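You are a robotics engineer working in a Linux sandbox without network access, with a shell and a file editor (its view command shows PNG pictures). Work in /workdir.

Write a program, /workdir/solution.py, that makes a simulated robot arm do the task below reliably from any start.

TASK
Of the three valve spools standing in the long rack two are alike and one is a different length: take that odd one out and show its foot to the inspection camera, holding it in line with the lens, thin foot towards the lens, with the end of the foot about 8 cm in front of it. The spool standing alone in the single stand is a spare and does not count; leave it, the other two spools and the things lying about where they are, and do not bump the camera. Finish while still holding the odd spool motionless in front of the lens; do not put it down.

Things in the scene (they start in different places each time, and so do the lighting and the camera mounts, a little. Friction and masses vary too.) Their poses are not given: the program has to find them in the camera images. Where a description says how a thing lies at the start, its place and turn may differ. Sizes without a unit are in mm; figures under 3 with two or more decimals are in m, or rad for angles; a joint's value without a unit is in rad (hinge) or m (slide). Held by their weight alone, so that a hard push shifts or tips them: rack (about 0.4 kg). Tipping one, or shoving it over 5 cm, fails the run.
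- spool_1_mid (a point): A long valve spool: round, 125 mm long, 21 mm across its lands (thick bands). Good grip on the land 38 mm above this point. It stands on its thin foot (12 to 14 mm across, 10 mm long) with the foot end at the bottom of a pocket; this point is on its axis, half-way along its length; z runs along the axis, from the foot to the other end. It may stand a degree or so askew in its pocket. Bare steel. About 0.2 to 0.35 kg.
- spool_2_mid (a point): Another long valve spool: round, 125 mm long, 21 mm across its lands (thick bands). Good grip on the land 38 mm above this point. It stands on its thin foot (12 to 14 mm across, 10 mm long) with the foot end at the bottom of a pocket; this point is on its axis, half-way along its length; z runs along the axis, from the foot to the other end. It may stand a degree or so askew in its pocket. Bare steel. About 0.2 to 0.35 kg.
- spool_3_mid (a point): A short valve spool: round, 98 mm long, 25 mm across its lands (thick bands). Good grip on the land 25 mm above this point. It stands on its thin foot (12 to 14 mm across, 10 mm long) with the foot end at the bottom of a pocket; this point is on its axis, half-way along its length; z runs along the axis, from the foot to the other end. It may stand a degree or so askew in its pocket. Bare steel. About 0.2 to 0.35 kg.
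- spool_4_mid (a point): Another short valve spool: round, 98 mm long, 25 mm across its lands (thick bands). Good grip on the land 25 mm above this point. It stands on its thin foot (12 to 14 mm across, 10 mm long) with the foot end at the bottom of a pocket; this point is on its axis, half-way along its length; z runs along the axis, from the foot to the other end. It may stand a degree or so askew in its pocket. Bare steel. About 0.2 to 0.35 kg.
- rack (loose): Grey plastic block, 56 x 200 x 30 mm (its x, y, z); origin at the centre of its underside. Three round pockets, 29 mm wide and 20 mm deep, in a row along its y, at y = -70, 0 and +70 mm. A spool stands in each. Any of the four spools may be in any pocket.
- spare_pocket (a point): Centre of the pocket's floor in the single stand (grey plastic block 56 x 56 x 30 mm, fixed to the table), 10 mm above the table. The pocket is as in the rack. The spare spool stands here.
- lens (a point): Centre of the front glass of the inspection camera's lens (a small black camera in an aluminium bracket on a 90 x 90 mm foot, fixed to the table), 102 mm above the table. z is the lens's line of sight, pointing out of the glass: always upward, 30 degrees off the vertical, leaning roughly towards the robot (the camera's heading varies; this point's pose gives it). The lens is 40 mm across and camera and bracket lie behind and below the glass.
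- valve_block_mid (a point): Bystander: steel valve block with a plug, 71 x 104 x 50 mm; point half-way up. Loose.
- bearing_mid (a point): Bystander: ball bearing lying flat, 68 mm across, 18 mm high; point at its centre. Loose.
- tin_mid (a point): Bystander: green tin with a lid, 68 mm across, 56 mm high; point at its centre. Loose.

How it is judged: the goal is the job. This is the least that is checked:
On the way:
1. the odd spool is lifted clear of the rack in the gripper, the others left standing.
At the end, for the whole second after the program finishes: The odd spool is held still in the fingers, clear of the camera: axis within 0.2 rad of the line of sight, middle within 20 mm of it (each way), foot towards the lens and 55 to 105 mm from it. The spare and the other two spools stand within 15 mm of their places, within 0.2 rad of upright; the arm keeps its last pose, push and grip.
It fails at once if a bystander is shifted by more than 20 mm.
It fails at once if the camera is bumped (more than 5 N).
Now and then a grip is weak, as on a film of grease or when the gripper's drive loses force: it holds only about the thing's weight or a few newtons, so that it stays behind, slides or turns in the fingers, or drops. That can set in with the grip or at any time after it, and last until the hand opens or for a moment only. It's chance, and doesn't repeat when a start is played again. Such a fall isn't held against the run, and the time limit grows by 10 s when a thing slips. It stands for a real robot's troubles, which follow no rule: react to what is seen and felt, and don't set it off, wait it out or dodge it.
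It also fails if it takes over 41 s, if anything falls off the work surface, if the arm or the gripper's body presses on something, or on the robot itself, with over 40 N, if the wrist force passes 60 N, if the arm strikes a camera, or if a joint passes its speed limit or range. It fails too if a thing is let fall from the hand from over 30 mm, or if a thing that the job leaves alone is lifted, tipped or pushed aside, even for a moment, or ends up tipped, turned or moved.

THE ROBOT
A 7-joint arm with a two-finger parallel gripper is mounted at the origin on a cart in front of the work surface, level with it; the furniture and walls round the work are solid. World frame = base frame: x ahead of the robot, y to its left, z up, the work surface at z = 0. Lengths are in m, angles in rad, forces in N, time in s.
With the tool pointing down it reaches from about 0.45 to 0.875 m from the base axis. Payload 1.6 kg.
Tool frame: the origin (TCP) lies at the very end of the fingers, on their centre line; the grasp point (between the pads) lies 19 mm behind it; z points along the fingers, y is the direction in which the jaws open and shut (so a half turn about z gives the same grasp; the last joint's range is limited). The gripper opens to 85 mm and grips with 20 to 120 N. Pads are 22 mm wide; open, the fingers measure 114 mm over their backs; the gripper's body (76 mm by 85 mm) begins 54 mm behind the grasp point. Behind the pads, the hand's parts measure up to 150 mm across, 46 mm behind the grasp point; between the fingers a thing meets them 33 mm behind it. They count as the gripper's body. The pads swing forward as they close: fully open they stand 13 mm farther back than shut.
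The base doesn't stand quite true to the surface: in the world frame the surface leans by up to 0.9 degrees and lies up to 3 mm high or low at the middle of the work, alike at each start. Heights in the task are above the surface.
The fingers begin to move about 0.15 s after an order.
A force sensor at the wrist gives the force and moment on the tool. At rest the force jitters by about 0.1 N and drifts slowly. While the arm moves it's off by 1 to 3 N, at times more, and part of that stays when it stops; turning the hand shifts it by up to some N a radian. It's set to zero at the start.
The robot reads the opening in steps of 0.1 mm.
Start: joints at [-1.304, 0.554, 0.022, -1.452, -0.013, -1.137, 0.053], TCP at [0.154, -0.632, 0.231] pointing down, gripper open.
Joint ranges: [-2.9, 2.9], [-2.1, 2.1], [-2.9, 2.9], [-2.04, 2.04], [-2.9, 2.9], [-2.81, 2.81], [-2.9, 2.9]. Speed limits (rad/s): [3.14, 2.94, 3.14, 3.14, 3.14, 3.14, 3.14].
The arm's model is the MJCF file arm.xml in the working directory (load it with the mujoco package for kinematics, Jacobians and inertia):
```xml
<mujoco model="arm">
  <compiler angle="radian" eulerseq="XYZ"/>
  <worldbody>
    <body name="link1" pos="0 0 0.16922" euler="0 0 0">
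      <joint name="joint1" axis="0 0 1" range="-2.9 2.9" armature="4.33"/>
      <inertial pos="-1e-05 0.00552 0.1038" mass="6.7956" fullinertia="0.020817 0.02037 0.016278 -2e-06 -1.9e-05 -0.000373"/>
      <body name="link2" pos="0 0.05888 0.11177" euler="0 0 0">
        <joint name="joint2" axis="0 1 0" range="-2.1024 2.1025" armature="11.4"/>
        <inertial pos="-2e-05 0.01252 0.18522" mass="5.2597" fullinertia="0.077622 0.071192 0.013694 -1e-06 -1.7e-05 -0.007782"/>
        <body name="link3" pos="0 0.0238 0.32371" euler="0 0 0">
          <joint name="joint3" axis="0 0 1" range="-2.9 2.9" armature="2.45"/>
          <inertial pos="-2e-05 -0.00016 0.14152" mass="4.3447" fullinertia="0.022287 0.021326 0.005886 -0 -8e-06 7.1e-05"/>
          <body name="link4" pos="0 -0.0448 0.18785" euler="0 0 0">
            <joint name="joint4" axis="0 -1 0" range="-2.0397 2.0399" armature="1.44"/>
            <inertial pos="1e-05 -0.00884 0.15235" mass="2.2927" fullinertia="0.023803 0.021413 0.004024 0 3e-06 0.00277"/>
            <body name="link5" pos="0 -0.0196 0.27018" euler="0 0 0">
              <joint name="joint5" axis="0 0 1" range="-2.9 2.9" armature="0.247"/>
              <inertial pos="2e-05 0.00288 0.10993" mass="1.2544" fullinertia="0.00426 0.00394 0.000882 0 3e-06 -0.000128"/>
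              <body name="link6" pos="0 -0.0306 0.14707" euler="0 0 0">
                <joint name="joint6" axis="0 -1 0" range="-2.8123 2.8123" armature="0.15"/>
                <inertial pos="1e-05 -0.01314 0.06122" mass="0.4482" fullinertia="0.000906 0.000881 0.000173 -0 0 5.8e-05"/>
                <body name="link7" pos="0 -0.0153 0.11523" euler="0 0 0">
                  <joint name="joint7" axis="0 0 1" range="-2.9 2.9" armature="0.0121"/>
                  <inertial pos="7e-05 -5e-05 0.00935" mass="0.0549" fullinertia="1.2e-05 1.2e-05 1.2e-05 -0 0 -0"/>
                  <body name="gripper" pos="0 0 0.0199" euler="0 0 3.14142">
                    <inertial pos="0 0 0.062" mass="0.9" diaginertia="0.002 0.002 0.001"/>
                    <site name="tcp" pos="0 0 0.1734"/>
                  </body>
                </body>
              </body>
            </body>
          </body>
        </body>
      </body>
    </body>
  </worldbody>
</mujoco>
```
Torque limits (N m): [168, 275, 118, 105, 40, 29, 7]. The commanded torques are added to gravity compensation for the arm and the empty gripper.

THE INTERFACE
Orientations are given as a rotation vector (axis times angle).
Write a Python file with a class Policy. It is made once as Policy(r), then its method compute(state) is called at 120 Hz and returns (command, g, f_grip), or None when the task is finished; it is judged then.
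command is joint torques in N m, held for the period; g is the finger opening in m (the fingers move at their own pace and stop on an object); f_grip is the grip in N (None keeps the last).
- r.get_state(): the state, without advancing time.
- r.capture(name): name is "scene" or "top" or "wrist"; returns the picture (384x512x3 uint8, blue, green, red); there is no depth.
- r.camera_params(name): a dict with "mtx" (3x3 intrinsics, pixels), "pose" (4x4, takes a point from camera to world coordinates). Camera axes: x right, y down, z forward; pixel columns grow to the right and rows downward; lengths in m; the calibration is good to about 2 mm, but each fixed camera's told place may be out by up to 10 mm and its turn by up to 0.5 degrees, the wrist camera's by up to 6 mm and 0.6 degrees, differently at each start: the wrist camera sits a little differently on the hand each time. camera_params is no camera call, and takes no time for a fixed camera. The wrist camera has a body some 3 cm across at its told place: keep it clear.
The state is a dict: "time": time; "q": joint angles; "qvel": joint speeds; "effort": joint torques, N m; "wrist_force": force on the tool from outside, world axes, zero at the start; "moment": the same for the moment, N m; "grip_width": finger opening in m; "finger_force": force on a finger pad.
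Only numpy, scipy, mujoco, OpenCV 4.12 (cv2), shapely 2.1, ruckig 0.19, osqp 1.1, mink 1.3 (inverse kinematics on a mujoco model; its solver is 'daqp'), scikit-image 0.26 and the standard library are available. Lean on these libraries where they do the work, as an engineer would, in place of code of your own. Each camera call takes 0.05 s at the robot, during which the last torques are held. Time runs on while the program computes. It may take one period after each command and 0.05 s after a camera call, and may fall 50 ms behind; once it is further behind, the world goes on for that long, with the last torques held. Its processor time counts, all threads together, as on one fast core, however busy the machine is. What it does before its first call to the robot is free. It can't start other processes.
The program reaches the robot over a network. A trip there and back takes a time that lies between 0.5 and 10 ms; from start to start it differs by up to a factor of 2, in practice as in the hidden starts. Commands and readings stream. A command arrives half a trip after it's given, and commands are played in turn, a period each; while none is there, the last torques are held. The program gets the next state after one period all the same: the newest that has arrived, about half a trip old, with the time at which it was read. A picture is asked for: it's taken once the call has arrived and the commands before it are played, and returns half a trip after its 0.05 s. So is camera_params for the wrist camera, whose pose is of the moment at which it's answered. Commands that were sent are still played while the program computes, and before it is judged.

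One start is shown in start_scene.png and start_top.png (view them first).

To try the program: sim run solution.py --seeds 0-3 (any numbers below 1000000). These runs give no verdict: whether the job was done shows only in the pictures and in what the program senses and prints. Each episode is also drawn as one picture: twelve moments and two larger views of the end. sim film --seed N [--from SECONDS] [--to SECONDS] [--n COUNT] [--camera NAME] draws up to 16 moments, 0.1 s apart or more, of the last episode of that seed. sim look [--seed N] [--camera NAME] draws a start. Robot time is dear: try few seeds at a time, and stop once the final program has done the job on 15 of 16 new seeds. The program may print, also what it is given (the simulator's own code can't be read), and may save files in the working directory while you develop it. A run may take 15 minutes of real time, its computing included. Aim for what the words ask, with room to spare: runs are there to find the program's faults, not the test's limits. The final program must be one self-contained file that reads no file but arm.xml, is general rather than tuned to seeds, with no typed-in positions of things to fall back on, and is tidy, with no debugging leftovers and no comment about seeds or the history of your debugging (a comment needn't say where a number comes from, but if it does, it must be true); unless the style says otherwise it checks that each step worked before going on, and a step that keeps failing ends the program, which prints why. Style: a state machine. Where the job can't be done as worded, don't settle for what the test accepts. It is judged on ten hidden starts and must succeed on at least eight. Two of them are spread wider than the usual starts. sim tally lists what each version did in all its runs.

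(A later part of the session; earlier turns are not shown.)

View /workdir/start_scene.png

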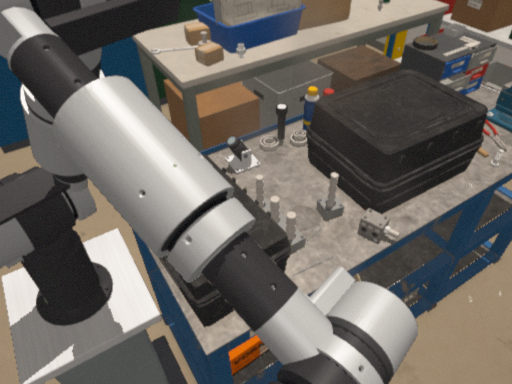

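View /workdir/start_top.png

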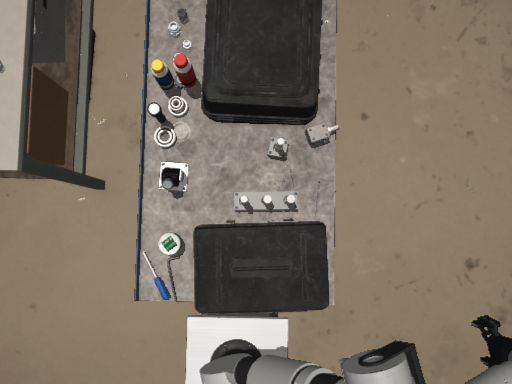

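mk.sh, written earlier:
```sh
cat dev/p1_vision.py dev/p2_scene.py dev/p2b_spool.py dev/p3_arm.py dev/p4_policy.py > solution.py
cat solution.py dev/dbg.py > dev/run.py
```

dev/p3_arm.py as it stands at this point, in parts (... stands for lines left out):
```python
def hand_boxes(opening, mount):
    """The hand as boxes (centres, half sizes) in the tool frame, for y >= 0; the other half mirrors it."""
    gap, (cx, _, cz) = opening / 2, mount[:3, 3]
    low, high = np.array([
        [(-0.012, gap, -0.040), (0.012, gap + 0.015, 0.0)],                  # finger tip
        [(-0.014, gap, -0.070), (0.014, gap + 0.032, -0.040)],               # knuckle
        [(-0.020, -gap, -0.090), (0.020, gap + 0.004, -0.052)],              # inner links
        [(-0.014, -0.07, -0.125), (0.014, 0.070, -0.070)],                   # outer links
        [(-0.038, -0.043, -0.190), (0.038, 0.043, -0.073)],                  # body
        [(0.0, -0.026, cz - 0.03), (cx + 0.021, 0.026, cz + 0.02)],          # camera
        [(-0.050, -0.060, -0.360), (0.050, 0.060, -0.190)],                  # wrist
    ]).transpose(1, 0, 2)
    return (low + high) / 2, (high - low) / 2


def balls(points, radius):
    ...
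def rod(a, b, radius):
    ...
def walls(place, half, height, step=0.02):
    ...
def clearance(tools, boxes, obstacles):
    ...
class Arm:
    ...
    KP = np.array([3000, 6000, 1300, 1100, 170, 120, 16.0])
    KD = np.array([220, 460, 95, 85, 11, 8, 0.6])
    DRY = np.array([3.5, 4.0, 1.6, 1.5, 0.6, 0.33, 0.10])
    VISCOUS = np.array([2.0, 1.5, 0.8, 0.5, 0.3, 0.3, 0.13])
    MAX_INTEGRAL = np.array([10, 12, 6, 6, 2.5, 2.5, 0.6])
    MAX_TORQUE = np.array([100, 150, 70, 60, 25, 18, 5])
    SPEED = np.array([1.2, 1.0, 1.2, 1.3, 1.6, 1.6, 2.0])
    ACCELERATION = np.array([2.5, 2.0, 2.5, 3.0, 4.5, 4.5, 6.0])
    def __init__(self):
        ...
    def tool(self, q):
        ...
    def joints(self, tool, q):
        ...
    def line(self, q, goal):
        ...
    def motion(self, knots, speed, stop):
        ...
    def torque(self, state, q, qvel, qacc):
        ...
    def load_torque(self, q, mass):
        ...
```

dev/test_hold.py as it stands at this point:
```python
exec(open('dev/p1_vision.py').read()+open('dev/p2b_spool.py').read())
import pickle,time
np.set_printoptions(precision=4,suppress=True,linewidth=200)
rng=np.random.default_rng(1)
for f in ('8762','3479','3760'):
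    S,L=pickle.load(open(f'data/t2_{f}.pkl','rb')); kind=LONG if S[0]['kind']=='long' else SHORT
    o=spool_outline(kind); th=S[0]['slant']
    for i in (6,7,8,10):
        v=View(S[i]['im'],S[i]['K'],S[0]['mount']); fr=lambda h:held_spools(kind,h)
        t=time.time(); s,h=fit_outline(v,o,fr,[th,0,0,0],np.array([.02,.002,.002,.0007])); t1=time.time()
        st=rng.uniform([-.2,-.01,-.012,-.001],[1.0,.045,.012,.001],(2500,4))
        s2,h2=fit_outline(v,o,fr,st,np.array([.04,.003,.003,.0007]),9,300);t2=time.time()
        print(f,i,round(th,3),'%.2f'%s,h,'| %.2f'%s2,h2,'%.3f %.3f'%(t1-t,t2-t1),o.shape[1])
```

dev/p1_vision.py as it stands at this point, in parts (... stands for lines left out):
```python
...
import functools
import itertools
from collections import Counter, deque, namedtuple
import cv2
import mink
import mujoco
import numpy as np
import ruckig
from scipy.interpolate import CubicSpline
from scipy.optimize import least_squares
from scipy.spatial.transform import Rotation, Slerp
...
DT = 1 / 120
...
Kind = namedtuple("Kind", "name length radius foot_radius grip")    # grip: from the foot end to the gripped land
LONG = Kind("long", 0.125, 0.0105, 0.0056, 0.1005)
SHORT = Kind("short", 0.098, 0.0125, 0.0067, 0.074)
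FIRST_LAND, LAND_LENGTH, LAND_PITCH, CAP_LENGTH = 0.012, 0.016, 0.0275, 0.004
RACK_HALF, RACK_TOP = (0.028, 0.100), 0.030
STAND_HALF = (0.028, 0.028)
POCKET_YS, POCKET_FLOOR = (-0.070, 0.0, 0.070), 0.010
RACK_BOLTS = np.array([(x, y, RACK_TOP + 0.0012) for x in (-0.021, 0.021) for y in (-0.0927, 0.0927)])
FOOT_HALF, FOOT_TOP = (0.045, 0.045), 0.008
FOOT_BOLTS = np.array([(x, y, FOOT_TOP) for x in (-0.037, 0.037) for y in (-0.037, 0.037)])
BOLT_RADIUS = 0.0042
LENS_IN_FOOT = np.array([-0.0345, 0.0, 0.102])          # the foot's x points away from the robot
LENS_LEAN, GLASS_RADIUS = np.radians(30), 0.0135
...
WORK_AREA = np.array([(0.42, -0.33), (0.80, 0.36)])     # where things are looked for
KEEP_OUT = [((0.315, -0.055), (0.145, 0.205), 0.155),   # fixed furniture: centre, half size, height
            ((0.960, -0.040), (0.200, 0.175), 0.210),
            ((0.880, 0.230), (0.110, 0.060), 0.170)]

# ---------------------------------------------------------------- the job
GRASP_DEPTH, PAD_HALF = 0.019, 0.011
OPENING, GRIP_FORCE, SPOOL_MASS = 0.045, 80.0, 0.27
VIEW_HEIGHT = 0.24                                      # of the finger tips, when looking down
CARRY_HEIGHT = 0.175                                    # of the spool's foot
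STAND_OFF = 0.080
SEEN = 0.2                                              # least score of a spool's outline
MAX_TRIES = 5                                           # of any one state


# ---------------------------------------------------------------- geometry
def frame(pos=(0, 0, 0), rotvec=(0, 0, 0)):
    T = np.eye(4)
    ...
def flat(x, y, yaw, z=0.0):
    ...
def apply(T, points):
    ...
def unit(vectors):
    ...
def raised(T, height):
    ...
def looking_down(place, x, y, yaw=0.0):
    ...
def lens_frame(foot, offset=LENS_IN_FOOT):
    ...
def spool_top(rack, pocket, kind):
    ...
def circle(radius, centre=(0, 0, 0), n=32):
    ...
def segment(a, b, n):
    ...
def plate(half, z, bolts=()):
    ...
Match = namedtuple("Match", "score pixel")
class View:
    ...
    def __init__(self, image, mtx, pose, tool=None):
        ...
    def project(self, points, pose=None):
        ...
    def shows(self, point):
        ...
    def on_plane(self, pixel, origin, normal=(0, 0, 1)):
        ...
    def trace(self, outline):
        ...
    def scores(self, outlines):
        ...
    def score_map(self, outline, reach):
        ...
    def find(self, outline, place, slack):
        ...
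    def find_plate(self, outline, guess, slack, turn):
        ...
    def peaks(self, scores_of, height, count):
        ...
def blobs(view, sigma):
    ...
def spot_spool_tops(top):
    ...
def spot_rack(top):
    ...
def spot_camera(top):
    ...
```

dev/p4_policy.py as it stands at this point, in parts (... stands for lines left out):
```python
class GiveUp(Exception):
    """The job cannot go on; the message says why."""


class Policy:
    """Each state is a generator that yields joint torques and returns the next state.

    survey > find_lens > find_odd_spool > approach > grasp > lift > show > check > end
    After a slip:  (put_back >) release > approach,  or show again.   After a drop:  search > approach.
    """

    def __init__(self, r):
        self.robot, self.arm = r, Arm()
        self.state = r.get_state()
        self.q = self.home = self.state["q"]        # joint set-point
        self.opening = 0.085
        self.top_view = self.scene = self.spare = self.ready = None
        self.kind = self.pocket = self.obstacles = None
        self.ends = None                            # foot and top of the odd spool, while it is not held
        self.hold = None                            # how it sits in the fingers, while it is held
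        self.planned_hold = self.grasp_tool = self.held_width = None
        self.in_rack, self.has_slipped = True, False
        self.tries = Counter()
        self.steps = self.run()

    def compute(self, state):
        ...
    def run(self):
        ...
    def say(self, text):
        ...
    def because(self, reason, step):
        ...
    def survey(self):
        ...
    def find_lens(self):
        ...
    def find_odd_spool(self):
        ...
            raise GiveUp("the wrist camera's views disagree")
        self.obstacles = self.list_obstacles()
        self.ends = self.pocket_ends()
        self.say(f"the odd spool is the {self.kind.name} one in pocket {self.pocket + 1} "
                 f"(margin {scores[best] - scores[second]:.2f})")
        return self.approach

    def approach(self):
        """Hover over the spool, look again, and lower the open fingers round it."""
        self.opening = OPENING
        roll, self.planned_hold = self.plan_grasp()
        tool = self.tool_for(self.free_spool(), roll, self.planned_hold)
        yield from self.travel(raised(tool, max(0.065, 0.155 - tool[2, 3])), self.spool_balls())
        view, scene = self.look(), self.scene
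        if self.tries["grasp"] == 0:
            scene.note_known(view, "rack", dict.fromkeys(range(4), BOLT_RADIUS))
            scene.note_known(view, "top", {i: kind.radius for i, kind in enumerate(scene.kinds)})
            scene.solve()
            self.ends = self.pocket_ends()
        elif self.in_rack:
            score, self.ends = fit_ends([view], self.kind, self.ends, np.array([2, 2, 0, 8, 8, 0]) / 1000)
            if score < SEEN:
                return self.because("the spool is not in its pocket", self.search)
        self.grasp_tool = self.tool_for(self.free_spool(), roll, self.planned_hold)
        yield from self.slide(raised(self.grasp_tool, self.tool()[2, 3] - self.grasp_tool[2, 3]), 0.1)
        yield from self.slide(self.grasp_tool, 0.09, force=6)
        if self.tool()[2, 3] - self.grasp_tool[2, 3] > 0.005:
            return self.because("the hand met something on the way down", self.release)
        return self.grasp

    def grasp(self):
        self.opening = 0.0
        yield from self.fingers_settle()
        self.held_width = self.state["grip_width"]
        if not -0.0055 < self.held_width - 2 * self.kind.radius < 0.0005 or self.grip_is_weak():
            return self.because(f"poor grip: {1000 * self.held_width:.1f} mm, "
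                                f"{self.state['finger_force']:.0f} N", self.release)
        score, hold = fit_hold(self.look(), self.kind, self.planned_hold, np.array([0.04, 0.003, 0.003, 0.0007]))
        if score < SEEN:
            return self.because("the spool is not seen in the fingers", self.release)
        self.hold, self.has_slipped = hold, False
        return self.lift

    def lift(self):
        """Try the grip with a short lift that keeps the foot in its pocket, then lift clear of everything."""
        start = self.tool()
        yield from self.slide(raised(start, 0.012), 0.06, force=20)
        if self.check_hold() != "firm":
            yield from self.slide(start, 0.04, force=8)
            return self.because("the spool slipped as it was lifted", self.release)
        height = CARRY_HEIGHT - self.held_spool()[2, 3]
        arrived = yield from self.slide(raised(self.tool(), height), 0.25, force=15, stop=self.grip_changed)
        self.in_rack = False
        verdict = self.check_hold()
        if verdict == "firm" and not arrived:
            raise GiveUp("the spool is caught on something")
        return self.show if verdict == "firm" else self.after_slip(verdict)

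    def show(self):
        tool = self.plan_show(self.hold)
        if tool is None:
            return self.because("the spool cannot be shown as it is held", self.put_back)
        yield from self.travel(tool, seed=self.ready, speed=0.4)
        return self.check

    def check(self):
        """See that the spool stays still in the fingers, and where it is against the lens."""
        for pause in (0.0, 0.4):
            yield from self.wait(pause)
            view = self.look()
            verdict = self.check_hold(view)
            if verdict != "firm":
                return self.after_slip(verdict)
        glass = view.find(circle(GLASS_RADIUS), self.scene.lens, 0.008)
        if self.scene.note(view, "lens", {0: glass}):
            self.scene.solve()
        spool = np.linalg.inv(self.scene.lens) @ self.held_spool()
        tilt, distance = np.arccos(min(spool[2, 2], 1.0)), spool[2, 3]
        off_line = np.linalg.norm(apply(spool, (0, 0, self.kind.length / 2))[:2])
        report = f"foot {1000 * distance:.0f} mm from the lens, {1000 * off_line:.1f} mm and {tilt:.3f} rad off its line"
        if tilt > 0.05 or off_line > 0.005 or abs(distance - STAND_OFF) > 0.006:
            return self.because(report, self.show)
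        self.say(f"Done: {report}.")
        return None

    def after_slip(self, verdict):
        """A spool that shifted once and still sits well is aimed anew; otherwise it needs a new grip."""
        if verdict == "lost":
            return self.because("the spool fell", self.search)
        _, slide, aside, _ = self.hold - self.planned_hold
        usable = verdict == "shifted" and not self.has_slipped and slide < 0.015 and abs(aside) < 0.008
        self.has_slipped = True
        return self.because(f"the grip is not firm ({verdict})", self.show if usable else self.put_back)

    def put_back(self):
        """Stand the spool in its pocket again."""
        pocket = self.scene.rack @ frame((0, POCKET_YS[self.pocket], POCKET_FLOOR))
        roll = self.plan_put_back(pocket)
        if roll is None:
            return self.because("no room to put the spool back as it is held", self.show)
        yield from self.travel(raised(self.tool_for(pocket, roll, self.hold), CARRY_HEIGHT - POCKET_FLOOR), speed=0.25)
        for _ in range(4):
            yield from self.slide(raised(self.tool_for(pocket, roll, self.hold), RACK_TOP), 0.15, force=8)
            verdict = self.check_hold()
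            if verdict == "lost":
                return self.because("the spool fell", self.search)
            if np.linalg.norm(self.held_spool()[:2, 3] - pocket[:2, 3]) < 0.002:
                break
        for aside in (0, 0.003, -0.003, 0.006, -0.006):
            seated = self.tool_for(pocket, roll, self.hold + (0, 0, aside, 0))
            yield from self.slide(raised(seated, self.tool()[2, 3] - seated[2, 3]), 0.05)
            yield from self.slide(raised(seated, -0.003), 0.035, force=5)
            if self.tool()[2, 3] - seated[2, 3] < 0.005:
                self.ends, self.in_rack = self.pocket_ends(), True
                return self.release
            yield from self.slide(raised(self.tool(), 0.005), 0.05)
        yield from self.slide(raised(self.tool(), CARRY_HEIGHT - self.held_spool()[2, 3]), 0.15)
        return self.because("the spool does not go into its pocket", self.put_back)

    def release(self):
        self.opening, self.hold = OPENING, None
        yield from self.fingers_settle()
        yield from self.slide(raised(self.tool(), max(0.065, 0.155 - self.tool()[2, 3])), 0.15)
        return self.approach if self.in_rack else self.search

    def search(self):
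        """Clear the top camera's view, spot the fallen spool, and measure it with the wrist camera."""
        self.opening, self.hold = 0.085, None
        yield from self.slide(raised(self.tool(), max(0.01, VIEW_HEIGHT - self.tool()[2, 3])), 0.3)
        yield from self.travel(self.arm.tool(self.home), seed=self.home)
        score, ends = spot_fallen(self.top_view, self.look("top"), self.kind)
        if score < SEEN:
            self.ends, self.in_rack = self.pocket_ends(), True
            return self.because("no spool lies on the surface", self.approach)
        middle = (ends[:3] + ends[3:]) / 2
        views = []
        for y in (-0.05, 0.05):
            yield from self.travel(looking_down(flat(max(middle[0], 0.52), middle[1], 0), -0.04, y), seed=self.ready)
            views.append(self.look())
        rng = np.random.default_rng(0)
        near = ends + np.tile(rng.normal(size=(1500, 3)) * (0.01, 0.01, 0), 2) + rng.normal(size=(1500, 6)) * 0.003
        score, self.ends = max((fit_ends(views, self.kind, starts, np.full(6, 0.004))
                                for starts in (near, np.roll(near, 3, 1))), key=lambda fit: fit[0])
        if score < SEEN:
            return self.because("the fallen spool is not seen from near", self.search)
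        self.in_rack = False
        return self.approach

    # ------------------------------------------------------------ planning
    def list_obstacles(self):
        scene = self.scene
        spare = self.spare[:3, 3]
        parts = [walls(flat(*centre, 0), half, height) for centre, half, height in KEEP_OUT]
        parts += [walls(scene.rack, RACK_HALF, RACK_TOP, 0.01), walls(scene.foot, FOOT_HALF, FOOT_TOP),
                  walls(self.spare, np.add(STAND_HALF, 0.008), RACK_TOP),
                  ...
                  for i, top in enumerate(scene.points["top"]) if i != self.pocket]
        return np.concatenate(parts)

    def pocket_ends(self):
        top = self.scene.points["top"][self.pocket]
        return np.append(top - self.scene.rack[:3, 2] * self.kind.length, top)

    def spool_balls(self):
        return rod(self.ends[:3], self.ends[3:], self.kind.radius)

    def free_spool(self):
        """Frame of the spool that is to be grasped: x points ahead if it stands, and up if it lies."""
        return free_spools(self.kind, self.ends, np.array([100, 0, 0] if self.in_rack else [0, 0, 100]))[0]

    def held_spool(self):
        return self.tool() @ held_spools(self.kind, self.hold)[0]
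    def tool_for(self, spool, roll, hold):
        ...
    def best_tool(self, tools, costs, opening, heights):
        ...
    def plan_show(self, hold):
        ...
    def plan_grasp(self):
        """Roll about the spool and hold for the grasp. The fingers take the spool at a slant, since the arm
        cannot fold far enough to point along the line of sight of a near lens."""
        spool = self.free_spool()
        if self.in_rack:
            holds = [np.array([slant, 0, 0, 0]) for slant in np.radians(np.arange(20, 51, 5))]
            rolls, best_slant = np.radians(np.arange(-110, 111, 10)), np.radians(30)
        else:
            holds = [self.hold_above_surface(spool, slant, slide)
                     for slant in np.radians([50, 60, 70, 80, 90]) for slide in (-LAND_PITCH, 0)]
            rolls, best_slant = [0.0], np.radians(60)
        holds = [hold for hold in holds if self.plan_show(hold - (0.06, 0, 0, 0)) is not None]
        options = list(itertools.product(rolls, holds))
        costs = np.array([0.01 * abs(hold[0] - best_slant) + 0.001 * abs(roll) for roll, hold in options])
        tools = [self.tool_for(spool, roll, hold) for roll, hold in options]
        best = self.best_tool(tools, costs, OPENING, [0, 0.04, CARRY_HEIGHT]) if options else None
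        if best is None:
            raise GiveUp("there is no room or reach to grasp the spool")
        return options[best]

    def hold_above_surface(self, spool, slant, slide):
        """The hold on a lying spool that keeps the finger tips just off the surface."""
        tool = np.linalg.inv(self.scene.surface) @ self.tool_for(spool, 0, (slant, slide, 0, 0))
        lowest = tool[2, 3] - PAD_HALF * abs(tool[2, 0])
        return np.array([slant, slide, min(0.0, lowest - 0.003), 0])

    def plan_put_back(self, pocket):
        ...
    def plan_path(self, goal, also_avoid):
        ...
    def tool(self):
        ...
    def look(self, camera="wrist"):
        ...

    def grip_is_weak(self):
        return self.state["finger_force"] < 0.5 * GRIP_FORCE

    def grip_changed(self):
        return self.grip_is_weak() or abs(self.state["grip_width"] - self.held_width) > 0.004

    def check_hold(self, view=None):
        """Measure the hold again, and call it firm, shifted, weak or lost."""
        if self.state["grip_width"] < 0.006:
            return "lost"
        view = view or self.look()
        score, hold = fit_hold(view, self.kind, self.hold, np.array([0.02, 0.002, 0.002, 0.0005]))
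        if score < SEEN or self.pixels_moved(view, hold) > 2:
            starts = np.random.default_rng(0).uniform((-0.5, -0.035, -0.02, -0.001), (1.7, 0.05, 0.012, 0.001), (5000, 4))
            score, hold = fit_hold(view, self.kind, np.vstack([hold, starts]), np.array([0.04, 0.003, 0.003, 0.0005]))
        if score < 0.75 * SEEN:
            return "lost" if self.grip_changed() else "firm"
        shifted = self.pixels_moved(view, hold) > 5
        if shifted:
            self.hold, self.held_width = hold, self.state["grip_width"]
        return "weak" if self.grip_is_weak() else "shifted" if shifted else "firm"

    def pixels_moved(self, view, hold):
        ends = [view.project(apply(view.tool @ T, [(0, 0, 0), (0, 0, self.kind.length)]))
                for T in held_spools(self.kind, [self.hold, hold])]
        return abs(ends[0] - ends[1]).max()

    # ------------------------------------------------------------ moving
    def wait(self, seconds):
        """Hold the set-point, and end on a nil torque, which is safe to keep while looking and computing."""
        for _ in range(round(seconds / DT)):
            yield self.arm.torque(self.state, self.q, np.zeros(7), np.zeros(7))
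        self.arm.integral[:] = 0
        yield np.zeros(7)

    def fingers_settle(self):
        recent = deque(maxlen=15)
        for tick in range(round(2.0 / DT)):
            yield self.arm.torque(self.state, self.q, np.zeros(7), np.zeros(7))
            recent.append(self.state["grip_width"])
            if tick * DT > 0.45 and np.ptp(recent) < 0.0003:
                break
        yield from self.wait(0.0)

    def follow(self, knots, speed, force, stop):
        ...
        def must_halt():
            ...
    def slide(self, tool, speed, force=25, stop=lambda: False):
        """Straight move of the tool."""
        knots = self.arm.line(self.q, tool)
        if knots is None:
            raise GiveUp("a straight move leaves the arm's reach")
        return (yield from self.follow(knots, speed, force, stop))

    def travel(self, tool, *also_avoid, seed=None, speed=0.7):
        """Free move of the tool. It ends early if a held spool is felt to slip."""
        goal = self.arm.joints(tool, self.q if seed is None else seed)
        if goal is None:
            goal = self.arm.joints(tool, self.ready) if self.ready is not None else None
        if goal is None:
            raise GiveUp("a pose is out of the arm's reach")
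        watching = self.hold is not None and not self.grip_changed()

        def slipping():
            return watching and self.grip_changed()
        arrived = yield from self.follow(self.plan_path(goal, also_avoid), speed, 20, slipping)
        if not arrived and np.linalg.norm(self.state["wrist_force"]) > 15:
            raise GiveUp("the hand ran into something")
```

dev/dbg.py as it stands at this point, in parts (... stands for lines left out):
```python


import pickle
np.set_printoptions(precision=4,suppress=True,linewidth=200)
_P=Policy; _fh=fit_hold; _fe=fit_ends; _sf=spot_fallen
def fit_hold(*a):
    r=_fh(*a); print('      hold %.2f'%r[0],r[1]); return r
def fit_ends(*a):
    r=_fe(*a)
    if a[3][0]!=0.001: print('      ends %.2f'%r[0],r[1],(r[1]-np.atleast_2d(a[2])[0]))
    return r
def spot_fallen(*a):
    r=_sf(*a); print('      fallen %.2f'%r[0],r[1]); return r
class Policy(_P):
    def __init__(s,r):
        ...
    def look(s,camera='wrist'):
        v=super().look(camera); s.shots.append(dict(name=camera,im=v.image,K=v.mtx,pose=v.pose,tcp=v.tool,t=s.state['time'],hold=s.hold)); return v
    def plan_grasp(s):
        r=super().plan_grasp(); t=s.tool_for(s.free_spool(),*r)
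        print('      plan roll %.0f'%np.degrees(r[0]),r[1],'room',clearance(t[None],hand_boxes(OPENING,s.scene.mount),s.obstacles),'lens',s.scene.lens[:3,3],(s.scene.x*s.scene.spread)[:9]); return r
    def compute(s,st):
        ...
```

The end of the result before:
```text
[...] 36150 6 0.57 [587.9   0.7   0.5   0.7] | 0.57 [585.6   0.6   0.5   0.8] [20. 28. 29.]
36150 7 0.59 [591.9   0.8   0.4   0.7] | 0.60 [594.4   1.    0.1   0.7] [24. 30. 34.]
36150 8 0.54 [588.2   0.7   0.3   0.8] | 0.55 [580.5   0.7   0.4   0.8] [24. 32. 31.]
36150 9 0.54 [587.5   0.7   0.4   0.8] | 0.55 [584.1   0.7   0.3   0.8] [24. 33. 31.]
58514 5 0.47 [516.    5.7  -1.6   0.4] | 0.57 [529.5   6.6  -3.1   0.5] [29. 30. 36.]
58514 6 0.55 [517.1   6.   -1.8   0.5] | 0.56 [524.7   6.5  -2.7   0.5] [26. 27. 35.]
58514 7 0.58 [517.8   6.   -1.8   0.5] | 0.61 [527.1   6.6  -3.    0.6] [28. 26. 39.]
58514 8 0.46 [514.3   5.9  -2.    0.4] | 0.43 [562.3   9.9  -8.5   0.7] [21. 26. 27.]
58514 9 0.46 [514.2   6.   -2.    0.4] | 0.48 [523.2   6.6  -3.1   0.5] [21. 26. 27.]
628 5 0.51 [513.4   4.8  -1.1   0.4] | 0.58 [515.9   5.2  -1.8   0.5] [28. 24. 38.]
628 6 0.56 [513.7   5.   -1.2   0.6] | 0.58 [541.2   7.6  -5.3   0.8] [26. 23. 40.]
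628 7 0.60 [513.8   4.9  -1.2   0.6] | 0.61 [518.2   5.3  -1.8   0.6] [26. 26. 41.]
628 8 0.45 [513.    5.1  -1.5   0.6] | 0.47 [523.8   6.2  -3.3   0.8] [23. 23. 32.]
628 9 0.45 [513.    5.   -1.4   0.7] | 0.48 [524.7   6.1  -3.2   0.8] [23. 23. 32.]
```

```bash
cd /workdir; python - <<'E'
s=open('dev/p3_arm.py').read()
a=s.index('        [(-0.012, gap'); b=s.index('        [(-0.020, -gap')
s=s[:a]+'''        [(-0.012, gap, -0.038), (0.012, gap + 0.015, 0.0)],                  # finger tip
        [(-0.014, gap, -0.047), (0.014, gap + 0.023, -0.038)],               # finger's root
        [(-0.014, gap, -0.075), (0.014, gap + 0.035, -0.047)],               # knuckle
'''+s[b:]
s=s.replace('(0.014, 0.070, -0.070)','(0.014, 0.070, -0.075)')
open('dev/p3_arm.py','w').write(s)

s=open('dev/p1_vision.py').read()
s=s.replace('= 0.045, 80.0','= 0.042, 80.0').replace('SEEN = 0.2                                              #','SEEN = 0.25                                             #')
open('dev/p1_vision.py','w').write(s)

s=open('dev/p4_policy.py').read()
def cut(a,b,new):
    global s
    i=s.index(a); j=s.index(b,i); s=s[:i]+new+s[j:]
s=s.replace('''    After a slip:  (put_back >) release > approach,  or show again.   After a drop:  search > approach.
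''','''    After a slip:  show again,  or (put_back >) release > find_in_pocket > approach.
    After a drop:  find_fallen > approach.
''').replace('self.search','self.find_fallen')
s=s.replace("        self.planned_hold = self.grasp_tool = self.held_width = None\n","        self.planned_hold = self.settled_hold = self.held_width = None\n")
cut('    def approach(self)','    def lift(self)','''    def approach(self):
        """Hover over the spool and lower the open fingers round it."""
        self.opening = OPENING
        roll, self.planned_hold = self.plan_grasp()
        yield from self.travel(self.hover(self.tool_for(self.free_spool(), roll, self.planned_hold)),
                               rod(self.ends[:3], self.ends[3:], self.kind.radius))
        if self.tries["release"] + self.tries["lift"] == 0:
            view, scene = self.look(), self.scene
            scene.note_known(view, "rack", dict.fromkeys(range(4), BOLT_RADIUS))
            scene.note_known(view, "top", {i: kind.radius for i, kind in enumerate(scene.kinds)})
            scene.solve()
            self.ends = self.pocket_ends()
        tool = self.tool_for(self.free_spool(), roll, self.planned_hold)
        yield from self.slide(tool, 0.09, force=6)
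        if self.tool()[2, 3] - tool[2, 3] > 0.005:
            return self.because("the hand met something on the way down", self.release)
        return self.grasp

    def grasp(self):
        yield from self.set_fingers(0.0)
        self.held_width = self.state["grip_width"]
        if not -0.0055 < self.held_width - 2 * self.kind.radius < 0.0005 or self.grip_is_weak():
            return self.because(f"poor grip: {1000 * self.held_width:.1f} mm, "
                                f"{self.state['finger_force']:.0f} N", self.release)
        score, hold = self.measure_hold(self.look(), self.planned_hold, np.array([0.02, 0.002, 0.002, 0.0007]))
        if score < SEEN:
            return self.because("the spool is not seen in the fingers", self.release)
        self.hold = self.settled_hold = hold
        self.has_slipped = False
        return self.lift

''')
cut('        for pause in (0.0, 0.4)','        glass = view.find','''        verdict = self.check_hold()
        if verdict != "firm":
            return self.after_slip(verdict)
        before = self.hold
        yield from self.wait(0.4)
        view = self.look()
        verdict = self.check_hold(view)
        if verdict == "firm" and (abs(self.hold - before)[:2] > (0.025, 0.001)).any():
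            verdict = "creeping"
        if verdict != "firm":
            return self.after_slip(verdict)
''')
s=s.replace("self.ends, self.in_rack = self.pocket_ends(), True\n                return self.release","self.in_rack = True\n                return self.release")
cut('    def release(self)','    # ------------------------------------------------------------ planning','''    def release(self):
        """Let go in two stages, so that the fingers steady a standing spool, and back away."""
        self.hold = None
        if self.opening < OPENING:
            yield from self.set_fingers(2 * self.kind.radius + 0.003)
            yield from self.set_fingers(OPENING)
        yield from self.slide(self.hover(self.tool()), 0.15)
        return self.find_in_pocket if self.in_rack else self.find_fallen

    def find_in_pocket(self):
        """A spool that was let go may lean in its pocket, so measure it anew."""
        noise = np.random.default_rng(0).normal(size=(3000, 6)) * (0.003, 0.003, 0, 0.02, 0.02, 0)
        starts = self.pocket_ends() + noise
        starts[:, 3:] = starts[:, :3] + self.kind.length * unit(starts[:, 3:] - starts[:, :3])
        self.in_rack = yield from self.measure_ends(np.array([1.5, 1.5, 0.5, 4, 4, 1]) / 1000, starts)
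        return self.approach if self.in_rack else self.because("the spool is not in its pocket", self.find_fallen)

    def find_fallen(self):
        """Clear the top camera's view, spot the fallen spool, and measure it with the wrist camera."""
        self.opening, self.hold, self.in_rack = 0.085, None, False
        yield from self.rise()
        yield from self.travel(self.arm.tool(self.home), seed=self.home)
        score, ends = spot_fallen(self.top_view, self.look("top"), self.kind)
        if score < SEEN:
            return self.because("no spool is seen lying on the surface", self.find_in_pocket)
        rng = np.random.default_rng(0)
        starts = ends + np.tile(rng.normal(size=(1500, 3)) * (0.01, 0.01, 0), 2) + rng.normal(size=(1500, 6)) * 0.003
        found = yield from self.measure_ends(np.full(6, 0.004), starts, np.roll(starts, 3, 1))
        return self.approach if found else self.because("the fallen spool is not seen from near", self.find_fallen)

''')
cut('    def spool_balls','    def free_spool','''    def hover(self, tool):
        """A grasp frame backed off along a standing spool, or straight up from a lying one."""
        away = self.free_spool()[:3, 2] if self.in_rack else np.array([0, 0, 1])
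        return frame(away * max(0.065, 0.155 - tool[2, 3])) @ tool

''')
s=s.replace('''        tools = [self.tool_for(spool, roll, hold) for roll, hold in options]
''','''        tools = [self.tool_for(spool, roll, hold) for roll, hold in options]
        if self.in_rack:
            costs += [0.02 * self.view_is_blocked(tool) for tool in tools]
''')
s=s.replace('''    def hold_above_surface(''','''    def view_is_blocked(self, tool):
        """Whether a neighbour in the rack would stand between the wrist camera and the spool."""
        tops = self.scene.points["top"][:, :2]
        to_others = unit(np.delete(tops, self.pocket, 0) - tops[self.pocket])
        return (to_others @ unit(tool[:2, 0])).max() > 0.85

    def hold_above_surface(''')
cut('    def check_hold(self','    # ------------------------------------------------------------ moving','''    def measure_ends(self, spread, *sets_of_starts):
        """Look at the free spool from two sides and keep its ends; false if it is not there."""
        x, y, _ = sets_of_starts[0].reshape(-1, 3).mean(0)
        self.opening, views = 0.085, []
        yield from self.rise()
        for side in (-0.06, 0.06):
            yield from self.travel(looking_down(flat(np.clip(x, 0.48, 0.7), y, 0), 0, side), seed=self.ready)
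            views.append(self.look())
        score, ends = max((fit_ends(views, self.kind, starts, spread) for starts in sets_of_starts),
                          key=lambda fit: fit[0])
        if score >= SEEN:
            self.ends = ends
        return score >= SEEN

    def measure_hold(self, view, expected, spread):
        """Score and hold: near the expected one, unless another explains the picture clearly better."""
        score, hold = fit_hold(view, self.kind, expected, spread, expected)
        slants = expected[0], np.arctan2(-view.tool[2, 0], -view.tool[2, 2])      # as held, and hanging freely
        starts = np.random.default_rng(0).uniform((min(slants) - 0.3, expected[1] - 0.02, -0.02, -0.001),
                                                  (max(slants) + 0.3, 0.05, 0.012, 0.001), (4000, 4))
        other = fit_hold(view, self.kind, np.vstack([hold, starts]), np.array([0.04, 0.003, 0.003, 0.0005]))
        return other if other[0] > max(score + 0.1, SEEN) else (score, hold)

    def check_hold(self, view=None):
        """Measure the hold again, and call it firm, shifted, weak or lost."""
        if self.state["grip_width"] < 0.006:
            return "lost"
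        score, hold = self.measure_hold(view or self.look(), self.hold, np.array([0.006, 0.0006, 0.0006, 0.0004]))
        if self.robot.get_state()["grip_width"] < 0.006 or (score < SEEN and self.grip_changed()):
            return "lost"
        self.hold, self.held_width = hold, self.state["grip_width"]
        shifted = (abs(hold - self.settled_hold)[:2] > (0.09, 0.004)).any()
        if shifted:
            self.settled_hold = hold
        return "weak" if self.grip_is_weak() else "shifted" if shifted else "firm"

''')
s=s.replace('''    def fingers_settle(self):
        recent = deque(maxlen=15)
''','''    def set_fingers(self, opening):
        """Order an opening and wait until the fingers have come to rest."""
        self.opening, recent = opening, deque(maxlen=15)
''')
s=s.replace('''    def travel(self''','''    def rise(self):
        tool = self.tool()
        if tool[2, 3] < CARRY_HEIGHT - 0.025:
            yield from self.slide(raised(tool, CARRY_HEIGHT - tool[2, 3]), 0.25)

    def travel(self''')
open('dev/p4_policy.py','w').write(s)
s=open('dev/dbg.py').read()
s=s.replace('''def fit_hold(*a):
    r=_fh(*a); print('      hold %.2f'%r[0],r[1]); return r
''','')
s=s.replace('''    def plan_grasp''','''    def measure_hold(s,*a):
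        r=super().measure_hold(*a); print('      %.1f hold %.2f'%(s.state['time'],r[0]),r[1],'w %.4f f %.0f'%(s.state['grip_width'],s.state['finger_force'])); return r
    def plan_grasp''').replace("(r[1]-np.atleast_2d(a[2])[0])","")
open('dev/dbg.py','w').write(s)
E
sh dev/mk.sh
cat > dev/force_back.py <<'E'
_D=Policy
class Policy(_D):
    def check(s):
        if s.tries['check']==1: return s.because('TEST',s.put_back)
        return (yield from super().check())
E
cat dev/run.py dev/force_back.py > dev/run_back.py; sim run dev/run_back.py --seeds 9,13,15 | grep -v drawn
```

```text
seed 9: ran (29.12 s, 2.0 s of it while the program computed)
  peaks (forces smoothed over 0.04 s; joint_speed as a share of its limit): {'wrist_N': 7.62, 'joint_speed': 0.61}
  printed:
      5.1 s  the odd spool is the long one in pocket 1 (margin 1.24)
          plan roll 10 [0.5236 0.     0.     0.    ] room [0.0201] lens [0.5442 0.162  0.1027] [-0.0033 -0.0005 -0.0003 -0.0021 -0.0012 -0.     -0.0002  0.0051  0.0023]
          8.7 hold 0.49 [ 0.5106  0.0012 -0.0013 -0.0003] w 0.0181 f 78
          9.4 hold 0.50 [ 0.5081  0.0014 -0.0015 -0.0002] w 0.0181 f 78
          10.6 hold 0.53 [ 0.5082  0.0014 -0.0015 -0.0002] w 0.0181 f 78
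     12.1 s  TEST; next: put_back
          15.2 hold 0.50 [ 0.5068  0.0015 -0.0016 -0.0002] w 0.0181 f 78
          ends 0.40 [ 0.5503 -0.1844  0.0059  0.5491 -0.1848  0.1299]
          plan roll 0 [0.5236 0.     0.     0.    ] room [0.0201] lens [0.5442 0.1619 0.1011] [-0.004  -0.0009  0.0012 -0.0018  0.001  -0.0006 -0.002   0.0078 -0.0006]
          23.6 hold 0.51 [ 0.5071  0.0004 -0.0005 -0.0006] w 0.0179 f 77
          24.3 hold 0.56 [ 0.504   0.0007 -0.0007 -0.0006] w 0.0179 f 77
          25.5 hold 0.61 [ 0.5042  0.0007 -0.0007 -0.0006] w 0.0179 f 77
          27.0 hold 0.50 [ 0.5044  0.0007 -0.0008 -0.0005] w 0.0179 f 77
          27.6 hold 0.50 [ 0.5048  0.0008 -0.0009 -0.0005] w 0.0179 f 77
     27.6 s  Done: foot 80 mm from the lens, 0.4 mm and 0.001 rad off its line.
          data/r_69189.pkl
seed 13: ran (29.14 s, 1.82 s of it while the program computed)
  peaks (forces smoothed over 0.04 s; joint_speed as a share of its limit): {'wrist_N': 8.04, 'joint_speed': 0.61}
  printed:
      5.0 s  the odd spool is the short one in pocket 2 (margin 1.62)
          plan roll 20 [0.4363 0.     0.     0.    ] room [0.0031] lens [0.5787 0.0861 0.102 ] [-0.0033 -0.0007 -0.0006 -0.0012 -0.0034 -0.0007 -0.0004  0.0045  0.0014]
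          8.9 hold 0.36 [ 0.4149  0.     -0.0001  0.0001] w 0.0225 f 78
          9.6 hold 0.38 [ 0.4111  0.0001 -0.0001  0.0001] w 0.0224 f 78
          10.8 hold 0.45 [0.4077 0.0001 0.     0.0002] w 0.0224 f 78
     12.2 s  TEST; next: put_back
          15.2 hold 0.38 [0.4049 0.0003 0.0001 0.0001] w 0.0224 f 78
          ends 0.45 [ 0.6134 -0.1723  0.0059  0.614  -0.1723  0.1022]
          plan roll 20 [0.4363 0.     0.     0.    ] room [0.0024] lens [0.5788 0.086  0.0993] [-0.0033 -0.0016  0.0026 -0.0012 -0.0028 -0.003  -0.0032  0.0062  0.0019]
          23.8 hold 0.33 [ 0.424  -0.0005  0.0004  0.0001] w 0.0224 f 78
          24.4 hold 0.38 [ 0.4224 -0.0004  0.0004  0.    ] w 0.0224 f 78
          25.6 hold 0.41 [ 0.4186 -0.0004  0.0004  0.    ] w 0.0224 f 78
          27.1 hold 0.42 [ 0.4159 -0.0005  0.0004  0.0001] w 0.0224 f 78
          27.7 hold 0.42 [ 0.4147 -0.0005  0.0004  0.0001] w 0.0224 f 78
     27.7 s  Done: foot 80 mm from the lens, 0.5 mm and 0.004 rad off its line.
          data/r_29983.pkl
seed 15: ran (28.73 s, 2.05 s of it while the program computed)
  peaks (forces smoothed over 0.04 s; joint_speed as a share of its limit): {'wrist_N': 6.75, 'joint_speed': 0.61}
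  printed:
      4.9 s  the odd spool is the long one in pocket 1 (margin 1.75)
          plan roll -40 [0.5236 0.     0.     0.    ] room [0.0238] lens [ 0.5573 -0.1794  0.1014] [ 0.004  -0.0007  0.0002  0.0047  0.0045  0.0009  0.0004  0.0056  0.0019]
          8.7 hold 0.49 [0.4946 0.0004 0.0005 0.    ] w 0.0178 f 78
          9.4 hold 0.50 [0.4915 0.0004 0.0006 0.0001] w 0.0177 f 78
          10.6 hold 0.56 [0.491  0.0004 0.0006 0.0001] w 0.0177 f 78
     12.1 s  TEST; next: put_back
          15.1 hold 0.51 [0.4903 0.0005 0.0006 0.0002] w 0.0177 f 78
          ends 0.41 [0.6018 0.1024 0.007  0.6037 0.1007 0.1329]
          plan roll -40 [0.5236 0.     0.     0.    ] room [0.0259] lens [ 0.557  -0.1796  0.0968] [ 0.004  -0.0007  0.0039  0.0081  0.0051 -0.0014 -0.0037  0.0084  0.0034]
          23.3 hold 0.47 [ 0.5052  0.0009  0.     -0.0002] w 0.0178 f 77
          24.0 hold 0.49 [ 0.5034  0.0009  0.     -0.0001] w 0.0177 f 78
          25.2 hold 0.57 [ 0.5027  0.0008  0.0001 -0.0001] w 0.0177 f 78
          26.7 hold 0.50 [ 0.5027  0.0007  0.0003 -0.0001] w 0.0177 f 78
          27.2 hold 0.50 [ 0.5027  0.0007  0.0003 -0.0001] w 0.0177 f 78
     27.2 s  Done: foot 80 mm from the lens, 0.3 mm and 0.001 rad off its line.
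          data/r_98554.pkl
3 run
```

```bash
cd /workdir; cat > dev/force_drop.py <<'E'
_D=Policy
class Policy(_D):
    t0=None
    def compute(s,st):
        o=super().compute(st)
        if s.tries['show']==1 and s.t0 is None: s.t0=st['time']
        if o and s.t0 and 0.5<st['time']-s.t0<0.62: return o[0],0.03,o[2]
        return o
E
cat dev/run.py dev/force_drop.py > dev/run_drop.py; sim run dev/run_drop.py --seeds 16-18 | grep -v drawn
```

```text
seed 16: stopped at 41.00 s: out of time (41.0 s, 1.93 s of it while the program computed)
  peaks (forces smoothed over 0.04 s; joint_speed as a share of its limit): {'wrist_N': 9.3, 'joint_speed': 0.61}
  printed:
      5.5 s  the odd spool is the short one in pocket 3 (margin 0.64)
          plan roll 40 [0.3491 0.     0.     0.    ] room [0.0226] lens [0.5997 0.2123 0.103 ] [-0.0006 -0.0042 -0.0014  0.0025  0.0007  0.0003 -0.0002  0.0057 -0.0001]
          9.1 hold 0.43 [ 0.334  -0.0005  0.0002 -0.0008] w 0.0225 f 78
          9.8 hold 0.46 [ 0.3287 -0.0003  0.     -0.0008] w 0.0225 f 78
          11.0 hold 0.48 [ 0.3254 -0.0002  0.0001 -0.0008] w 0.0225 f 78
     12.0 s  the spool fell; next: find_fallen
          fallen 0.15 [ 0.5474 -0.1952  0.0125  0.5097 -0.1012  0.0125]
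     14.0 s  no spool is seen lying on the surface; next: find_in_pocket
          ends 0.35 [ 0.523  -0.124   0.0072  0.5446 -0.102   0.1009]
          plan roll -10 [0.3491 0.     0.     0.    ] room [0.0083] lens [0.5996 0.2124 0.1004] [-0.     -0.0042  0.001   0.0045 -0.0017  0.0038 -0.0026  0.0051  0.0009]
     20.2 s  poor grip: 0.0 mm, 0 N; next: release
          ends 0.34 [ 0.525  -0.124   0.0074  0.5437 -0.1025  0.0997]
          plan roll -50 [0.4363 0.     0.     0.    ] room [0.0095] lens [0.5996 0.2124 0.1004] [-0.     -0.0042  0.001   0.0045 -0.0017  0.0038 -0.0026  0.0051  0.0009]
     27.6 s  poor grip: 0.0 mm, 0 N; next: release
          ends 0.35 [ 0.523  -0.1221  0.0081  0.545  -0.1019  0.1021]
          plan roll -10 [0.3491 0.     0.     0.    ] room [0.009] lens [0.5996 0.2124 0.1004] [-0.     -0.0042  0.001   0.0045 -0.0017  0.0038 -0.0026  0.0051  0.0009]
     35.0 s  poor grip: 0.0 mm, 0 N; next: release
          ends 0.33 [ 0.5251 -0.1246  0.0073  0.5437 -0.1026  0.0993]
          plan roll -50 [0.4363 0.     0.     0.    ] room [0.0092] lens [0.5996 0.2124 0.1004] [-0.     -0.0042  0.001   0.0045 -0.0017  0.0038 -0.0026  0.0051  0.0009]
seed 17: stopped at 41.00 s: out of time (41.0 s, 1.93 s of it while the program computed)
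  peaks (forces smoothed over 0.04 s; joint_speed as a share of its limit): {'wrist_N': 6.15, 'joint_speed': 0.61}
  printed:
      5.0 s  the odd spool is the short one in pocket 2 (margin 0.83)
          plan roll 0 [0.5236 0.     0.     0.    ] room [0.0028] lens [0.5119 0.0399 0.1027] [-0.0005  0.0015  0.0006 -0.0013 -0.0004 -0.0001  0.0002  0.0058  0.0035]
          8.9 hold 0.42 [ 0.4963 -0.0002  0.0006 -0.0006] w 0.0218 f 78
          9.5 hold 0.52 [ 0.4919 -0.      0.0005 -0.0007] w 0.0217 f 78
          10.7 hold 0.53 [ 0.4907 -0.0001  0.0006 -0.0007] w 0.0217 f 78
     11.8 s  the spool fell; next: find_fallen
          fallen 0.22 [ 0.662  -0.1871  0.0125  0.5712 -0.1845  0.0125]
     13.7 s  no spool is seen lying on the surface; next: find_in_pocket
          ends 0.35 [ 0.5996 -0.1794  0.0037  0.6184 -0.1992  0.1   ]
          plan roll 100 [0.5236 0.     0.     0.    ] room [0.0113] lens [0.5118 0.0398 0.0984] [-0.0007  0.0009  0.005   0.0007  0.0007 -0.0035 -0.004   0.008   0.0026]
     20.1 s  poor grip: 0.0 mm, 0 N; next: release
          ends 0.34 [ 0.6026 -0.1797  0.005   0.6174 -0.1984  0.0975]
          plan roll 100 [0.5236 0.     0.     0.    ] room [0.0102] lens [0.5118 0.0398 0.0984] [-0.0007  0.0009  0.005   0.0007  0.0007 -0.0035 -0.004   0.008   0.0026]
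     27.9 s  poor grip: 0.0 mm, 0 N; next: release
          ends 0.35 [ 0.5988 -0.1795  0.0035  0.6183 -0.1994  0.1004]
          plan roll 100 [0.5236 0.     0.     0.    ] room [0.0114] lens [0.5118 0.0398 0.0984] [-0.0007  0.0009  0.005   0.0007  0.0007 -0.0035 -0.004   0.008   0.0026]
     35.6 s  poor grip: 0.0 mm, 0 N; next: release
          ends 0.35 [ 0.5992 -0.1794  0.004   0.6185 -0.1993  0.1011]
          plan roll 100 [0.5236 0.     0.     0.    ] room [0.0115] lens [0.5118 0.0398 0.0984] [-0.0007  0.0009  0.005   0.0007  0.0007 -0.0035 -0.004   0.008   0.0026]
seed 18: stopped at 41.00 s: out of time (41.0 s, 2.0 s of it while the program computed)
  peaks (forces smoothed over 0.04 s; joint_speed as a share of its limit): {'wrist_N': 7.0, 'joint_speed': 0.61}
  printed:
      5.4 s  the odd spool is the short one in pocket 1 (margin 1.24)
          plan roll -20 [0.5236 0.     0.     0.    ] room [0.016] lens [0.4806 0.2016 0.1038] [-0.0019 -0.0047 -0.001   0.0008  0.0005  0.0003  0.0003  0.0064  0.0022]
          9.3 hold 0.32 [ 0.5006 -0.     -0.0003  0.0002] w 0.0218 f 78
          10.0 hold 0.39 [ 0.497   0.0001 -0.0004  0.0002] w 0.0218 f 78
          11.2 hold 0.38 [ 0.4948 -0.     -0.0002  0.0003] w 0.0218 f 78
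     12.3 s  the spool fell; next: find_fallen
          fallen 0.14 [ 0.5843 -0.1791  0.0125  0.4858 -0.151   0.0125]
     14.1 s  no spool is seen lying on the surface; next: find_in_pocket
          ends 0.29 [ 0.5004 -0.1767  0.0056  0.5228 -0.1555  0.098 ]
          plan roll -50 [0.5236 0.     0.     0.    ] room [0.0149] lens [0.4807 0.2014 0.1004] [-0.0023 -0.0055  0.0032  0.0015  0.0028 -0.0054 -0.0032  0.0086 -0.0002]
     20.3 s  poor grip: 0.0 mm, 0 N; next: release
          ends 0.29 [ 0.5003 -0.1768  0.0051  0.5225 -0.1557  0.0969]
          plan roll -60 [0.5236 0.     0.     0.    ] room [0.0148] lens [0.4807 0.2014 0.1004] [-0.0023 -0.0055  0.0032  0.0015  0.0028 -0.0054 -0.0032  0.0086 -0.0002]
     27.7 s  poor grip: 0.0 mm, 0 N; next: release
          ends 0.25 [ 0.4989 -0.1724  0.0039  0.5227 -0.1568  0.0956]
          plan roll -70 [0.5236 0.     0.     0.    ] room [0.0153] lens [0.4807 0.2014 0.1004] [-0.0023 -0.0055  0.0032  0.0015  0.0028 -0.0054 -0.0032  0.0086 -0.0002]
     35.3 s  poor grip: 0.0 mm, 0 N; next: release
          ends 0.28 [ 0.5004 -0.1767  0.0046  0.5233 -0.1551  0.1002]
          plan roll -50 [0.5236 0.     0.     0.    ] room [0.0157] lens [0.4807 0.2014 0.1004] [-0.0023 -0.0055  0.0032  0.0015  0.0028 -0.0054 -0.0032  0.0086 -0.0002]
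3 run
```

```bash
cd /workdir; python - <<'E'
import cv2,numpy as np,glob
ims=[cv2.imread(sorted(glob.glob(f'pics/film_*_{s}.png'))[-1]) for s in (16,17,18)]
cv2.imwrite('m.png',np.vstack([i[675:] for i in ims]))
E
sim film --seed 16 --from 11.3 --to 12.8 --n 12
```

View /workdir/m.png

```text
picture: /workdir/pics/part_0_16.png
```

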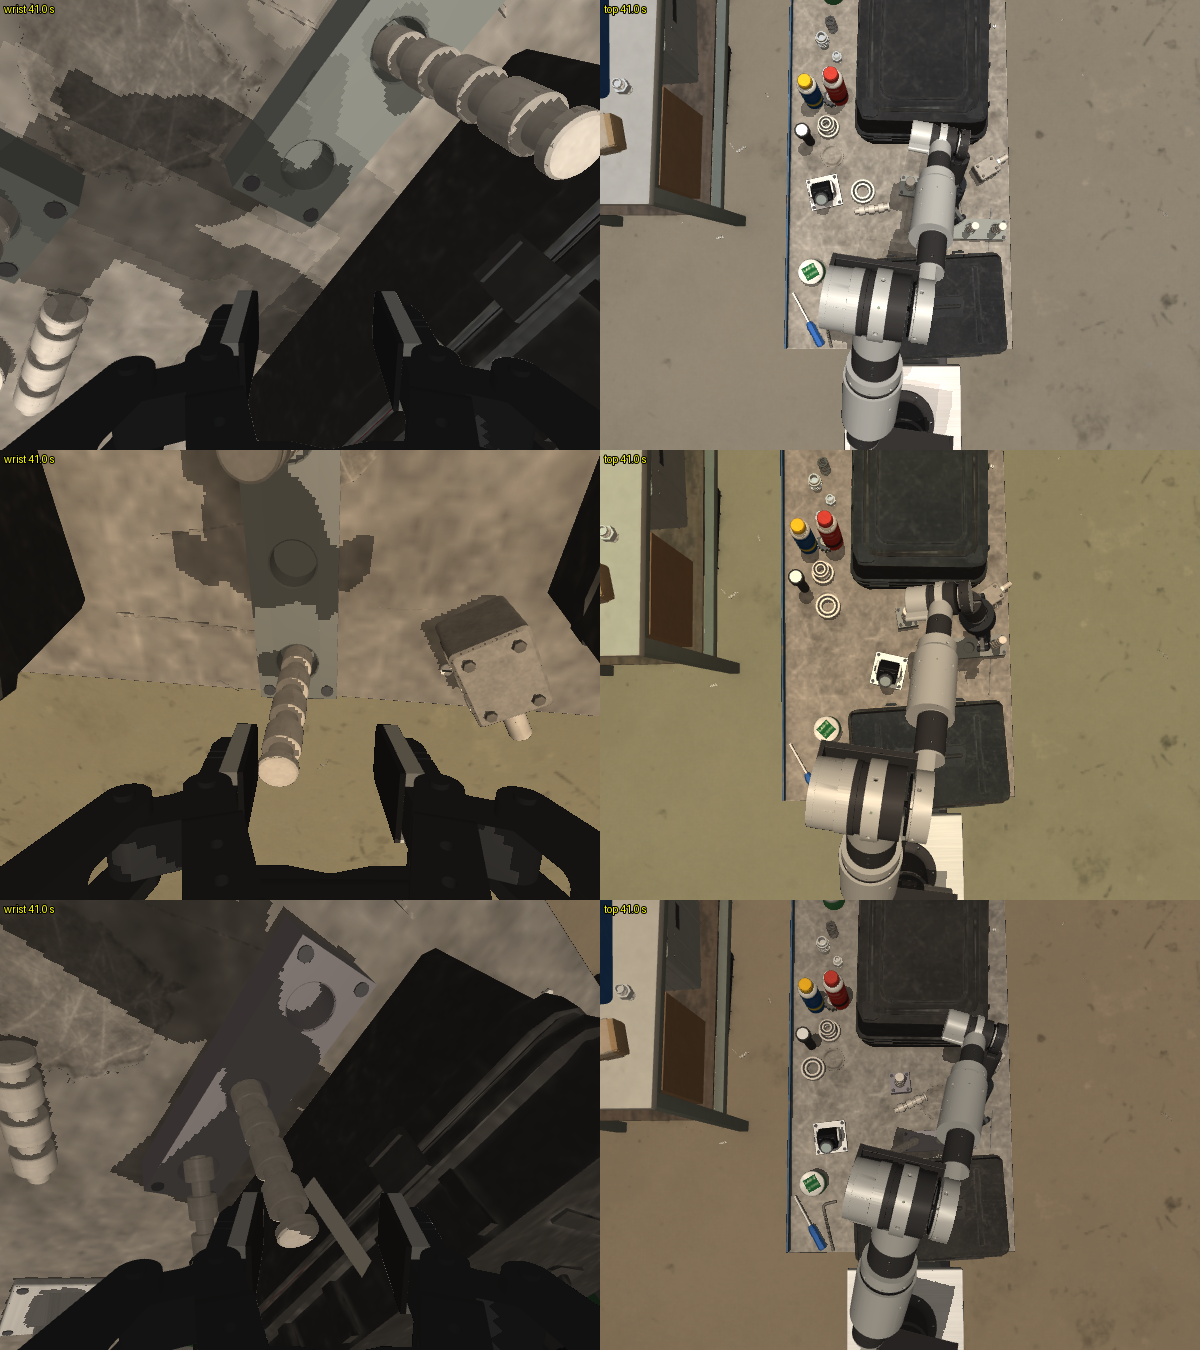

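```bash
cd /workdir; cat > dev/force_drop2.py <<'E'
_D=Policy
class Policy(_D):
    t0=None
    def compute(s,st):
        o=super().compute(st)
        if s.tries['show']==1 and s.t0 is None: s.t0=st['time']; s.d=0.1+1.3*(int(s.top_view.image.sum())%7)/6
        if o and s.t0 and s.d<st['time']-s.t0<s.d+0.12: return o[0],0.03,o[2]
        return o
    def measure_ends(s,*a):
        yield from super().measure_ends(*a)
        s.shots[0]['pocket']=s.pocket_ends(); s.shots[0]['rack']=s.scene.rack
        raise GiveUp('test end')
E
cat dev/run.py dev/force_drop2.py > dev/run_drop.py; sim run dev/run_drop.py --seeds 16,17,19,20 | grep -v "drawn\|hold\|peaks"
```

```text
seed 16: ran (18.01 s, 1.48 s of it while the program computed)
  printed:
      5.5 s  the odd spool is the short one in pocket 3 (margin 0.61)
          plan roll 30 [0.3491 0.     0.     0.    ] room [0.0203] lens [0.5996 0.2122 0.1029] [-0.0002 -0.0038 -0.0013  0.0034 -0.0002 -0.     -0.0002  0.0055  0.0002]
     11.8 s  the spool fell; next: find_fallen
          fallen 0.15 [ 0.5878 -0.1583  0.0125  0.5002 -0.1092  0.0125]
     13.7 s  no spool is seen lying on the surface; next: find_in_pocket
          ends 0.35 [ 0.5229 -0.1242  0.0068  0.5447 -0.102   0.1013]
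     16.5 s  Gave up: test end.
          data/r_42561.pkl
seed 17: ran (18.02 s, 1.5 s of it while the program computed)
  printed:
      5.0 s  the odd spool is the short one in pocket 2 (margin 1.00)
          plan roll 0 [0.5236 0.     0.     0.    ] room [0.0026] lens [0.5119 0.0399 0.1026] [-0.0008  0.0013  0.0005 -0.002   0.0003  0.0001  0.0001  0.0054  0.0032]
     11.8 s  the spool fell; next: find_fallen
          fallen 0.23 [ 0.6647 -0.1797  0.0125  0.57   -0.1866  0.0125]
     13.7 s  no spool is seen lying on the surface; next: find_in_pocket
          ends 0.35 [ 0.5989 -0.1796  0.0047  0.6184 -0.1984  0.0968]
     16.6 s  Gave up: test end.
          data/r_752.pkl
seed 19: ran (17.84 s, 1.64 s of it while the program computed)
  printed:
      5.0 s  the odd spool is the long one in pocket 2 (margin 1.76)
          plan roll -10 [0.6109 0.     0.     0.    ] room [0.0211] lens [0.5051 0.0664 0.1011] [ 0.0018 -0.0014 -0.0016 -0.0004  0.0018  0.0004 -0.0012  0.0052  0.0001]
     11.5 s  the spool fell; next: find_fallen
          fallen 0.13 [-0.0532 -0.3479  0.0105  0.0861 -0.3663  0.0105]
     13.5 s  no spool is seen lying on the surface; next: find_in_pocket
          ends 0.27 [ 0.5563 -0.1465  0.0071  0.5853 -0.1232  0.129 ]
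     16.4 s  Gave up: test end.
          data/r_70867.pkl
seed 20: ran (19.12 s, 1.78 s of it while the program computed)
  printed:
      4.8 s  the odd spool is the long one in pocket 1 (margin 1.97)
          plan roll -40 [0.5236 0.     0.     0.    ] room [0.0247] lens [ 0.5375 -0.055   0.1014] [-0.001  -0.001  -0.0006  0.0042  0.0025  0.0008 -0.0003  0.0051  0.0012]
     12.6 s  the spool fell; next: find_fallen
          fallen 0.14 [ 0.0123 -0.4606  0.0105 -0.0035 -0.3397  0.0105]
     14.5 s  no spool is seen lying on the surface; next: find_in_pocket
          ends 0.25 [0.5829 0.0807 0.0074 0.6119 0.0724 0.1288]
     17.6 s  Gave up: test end.
          data/r_32501.pkl
4 run
```

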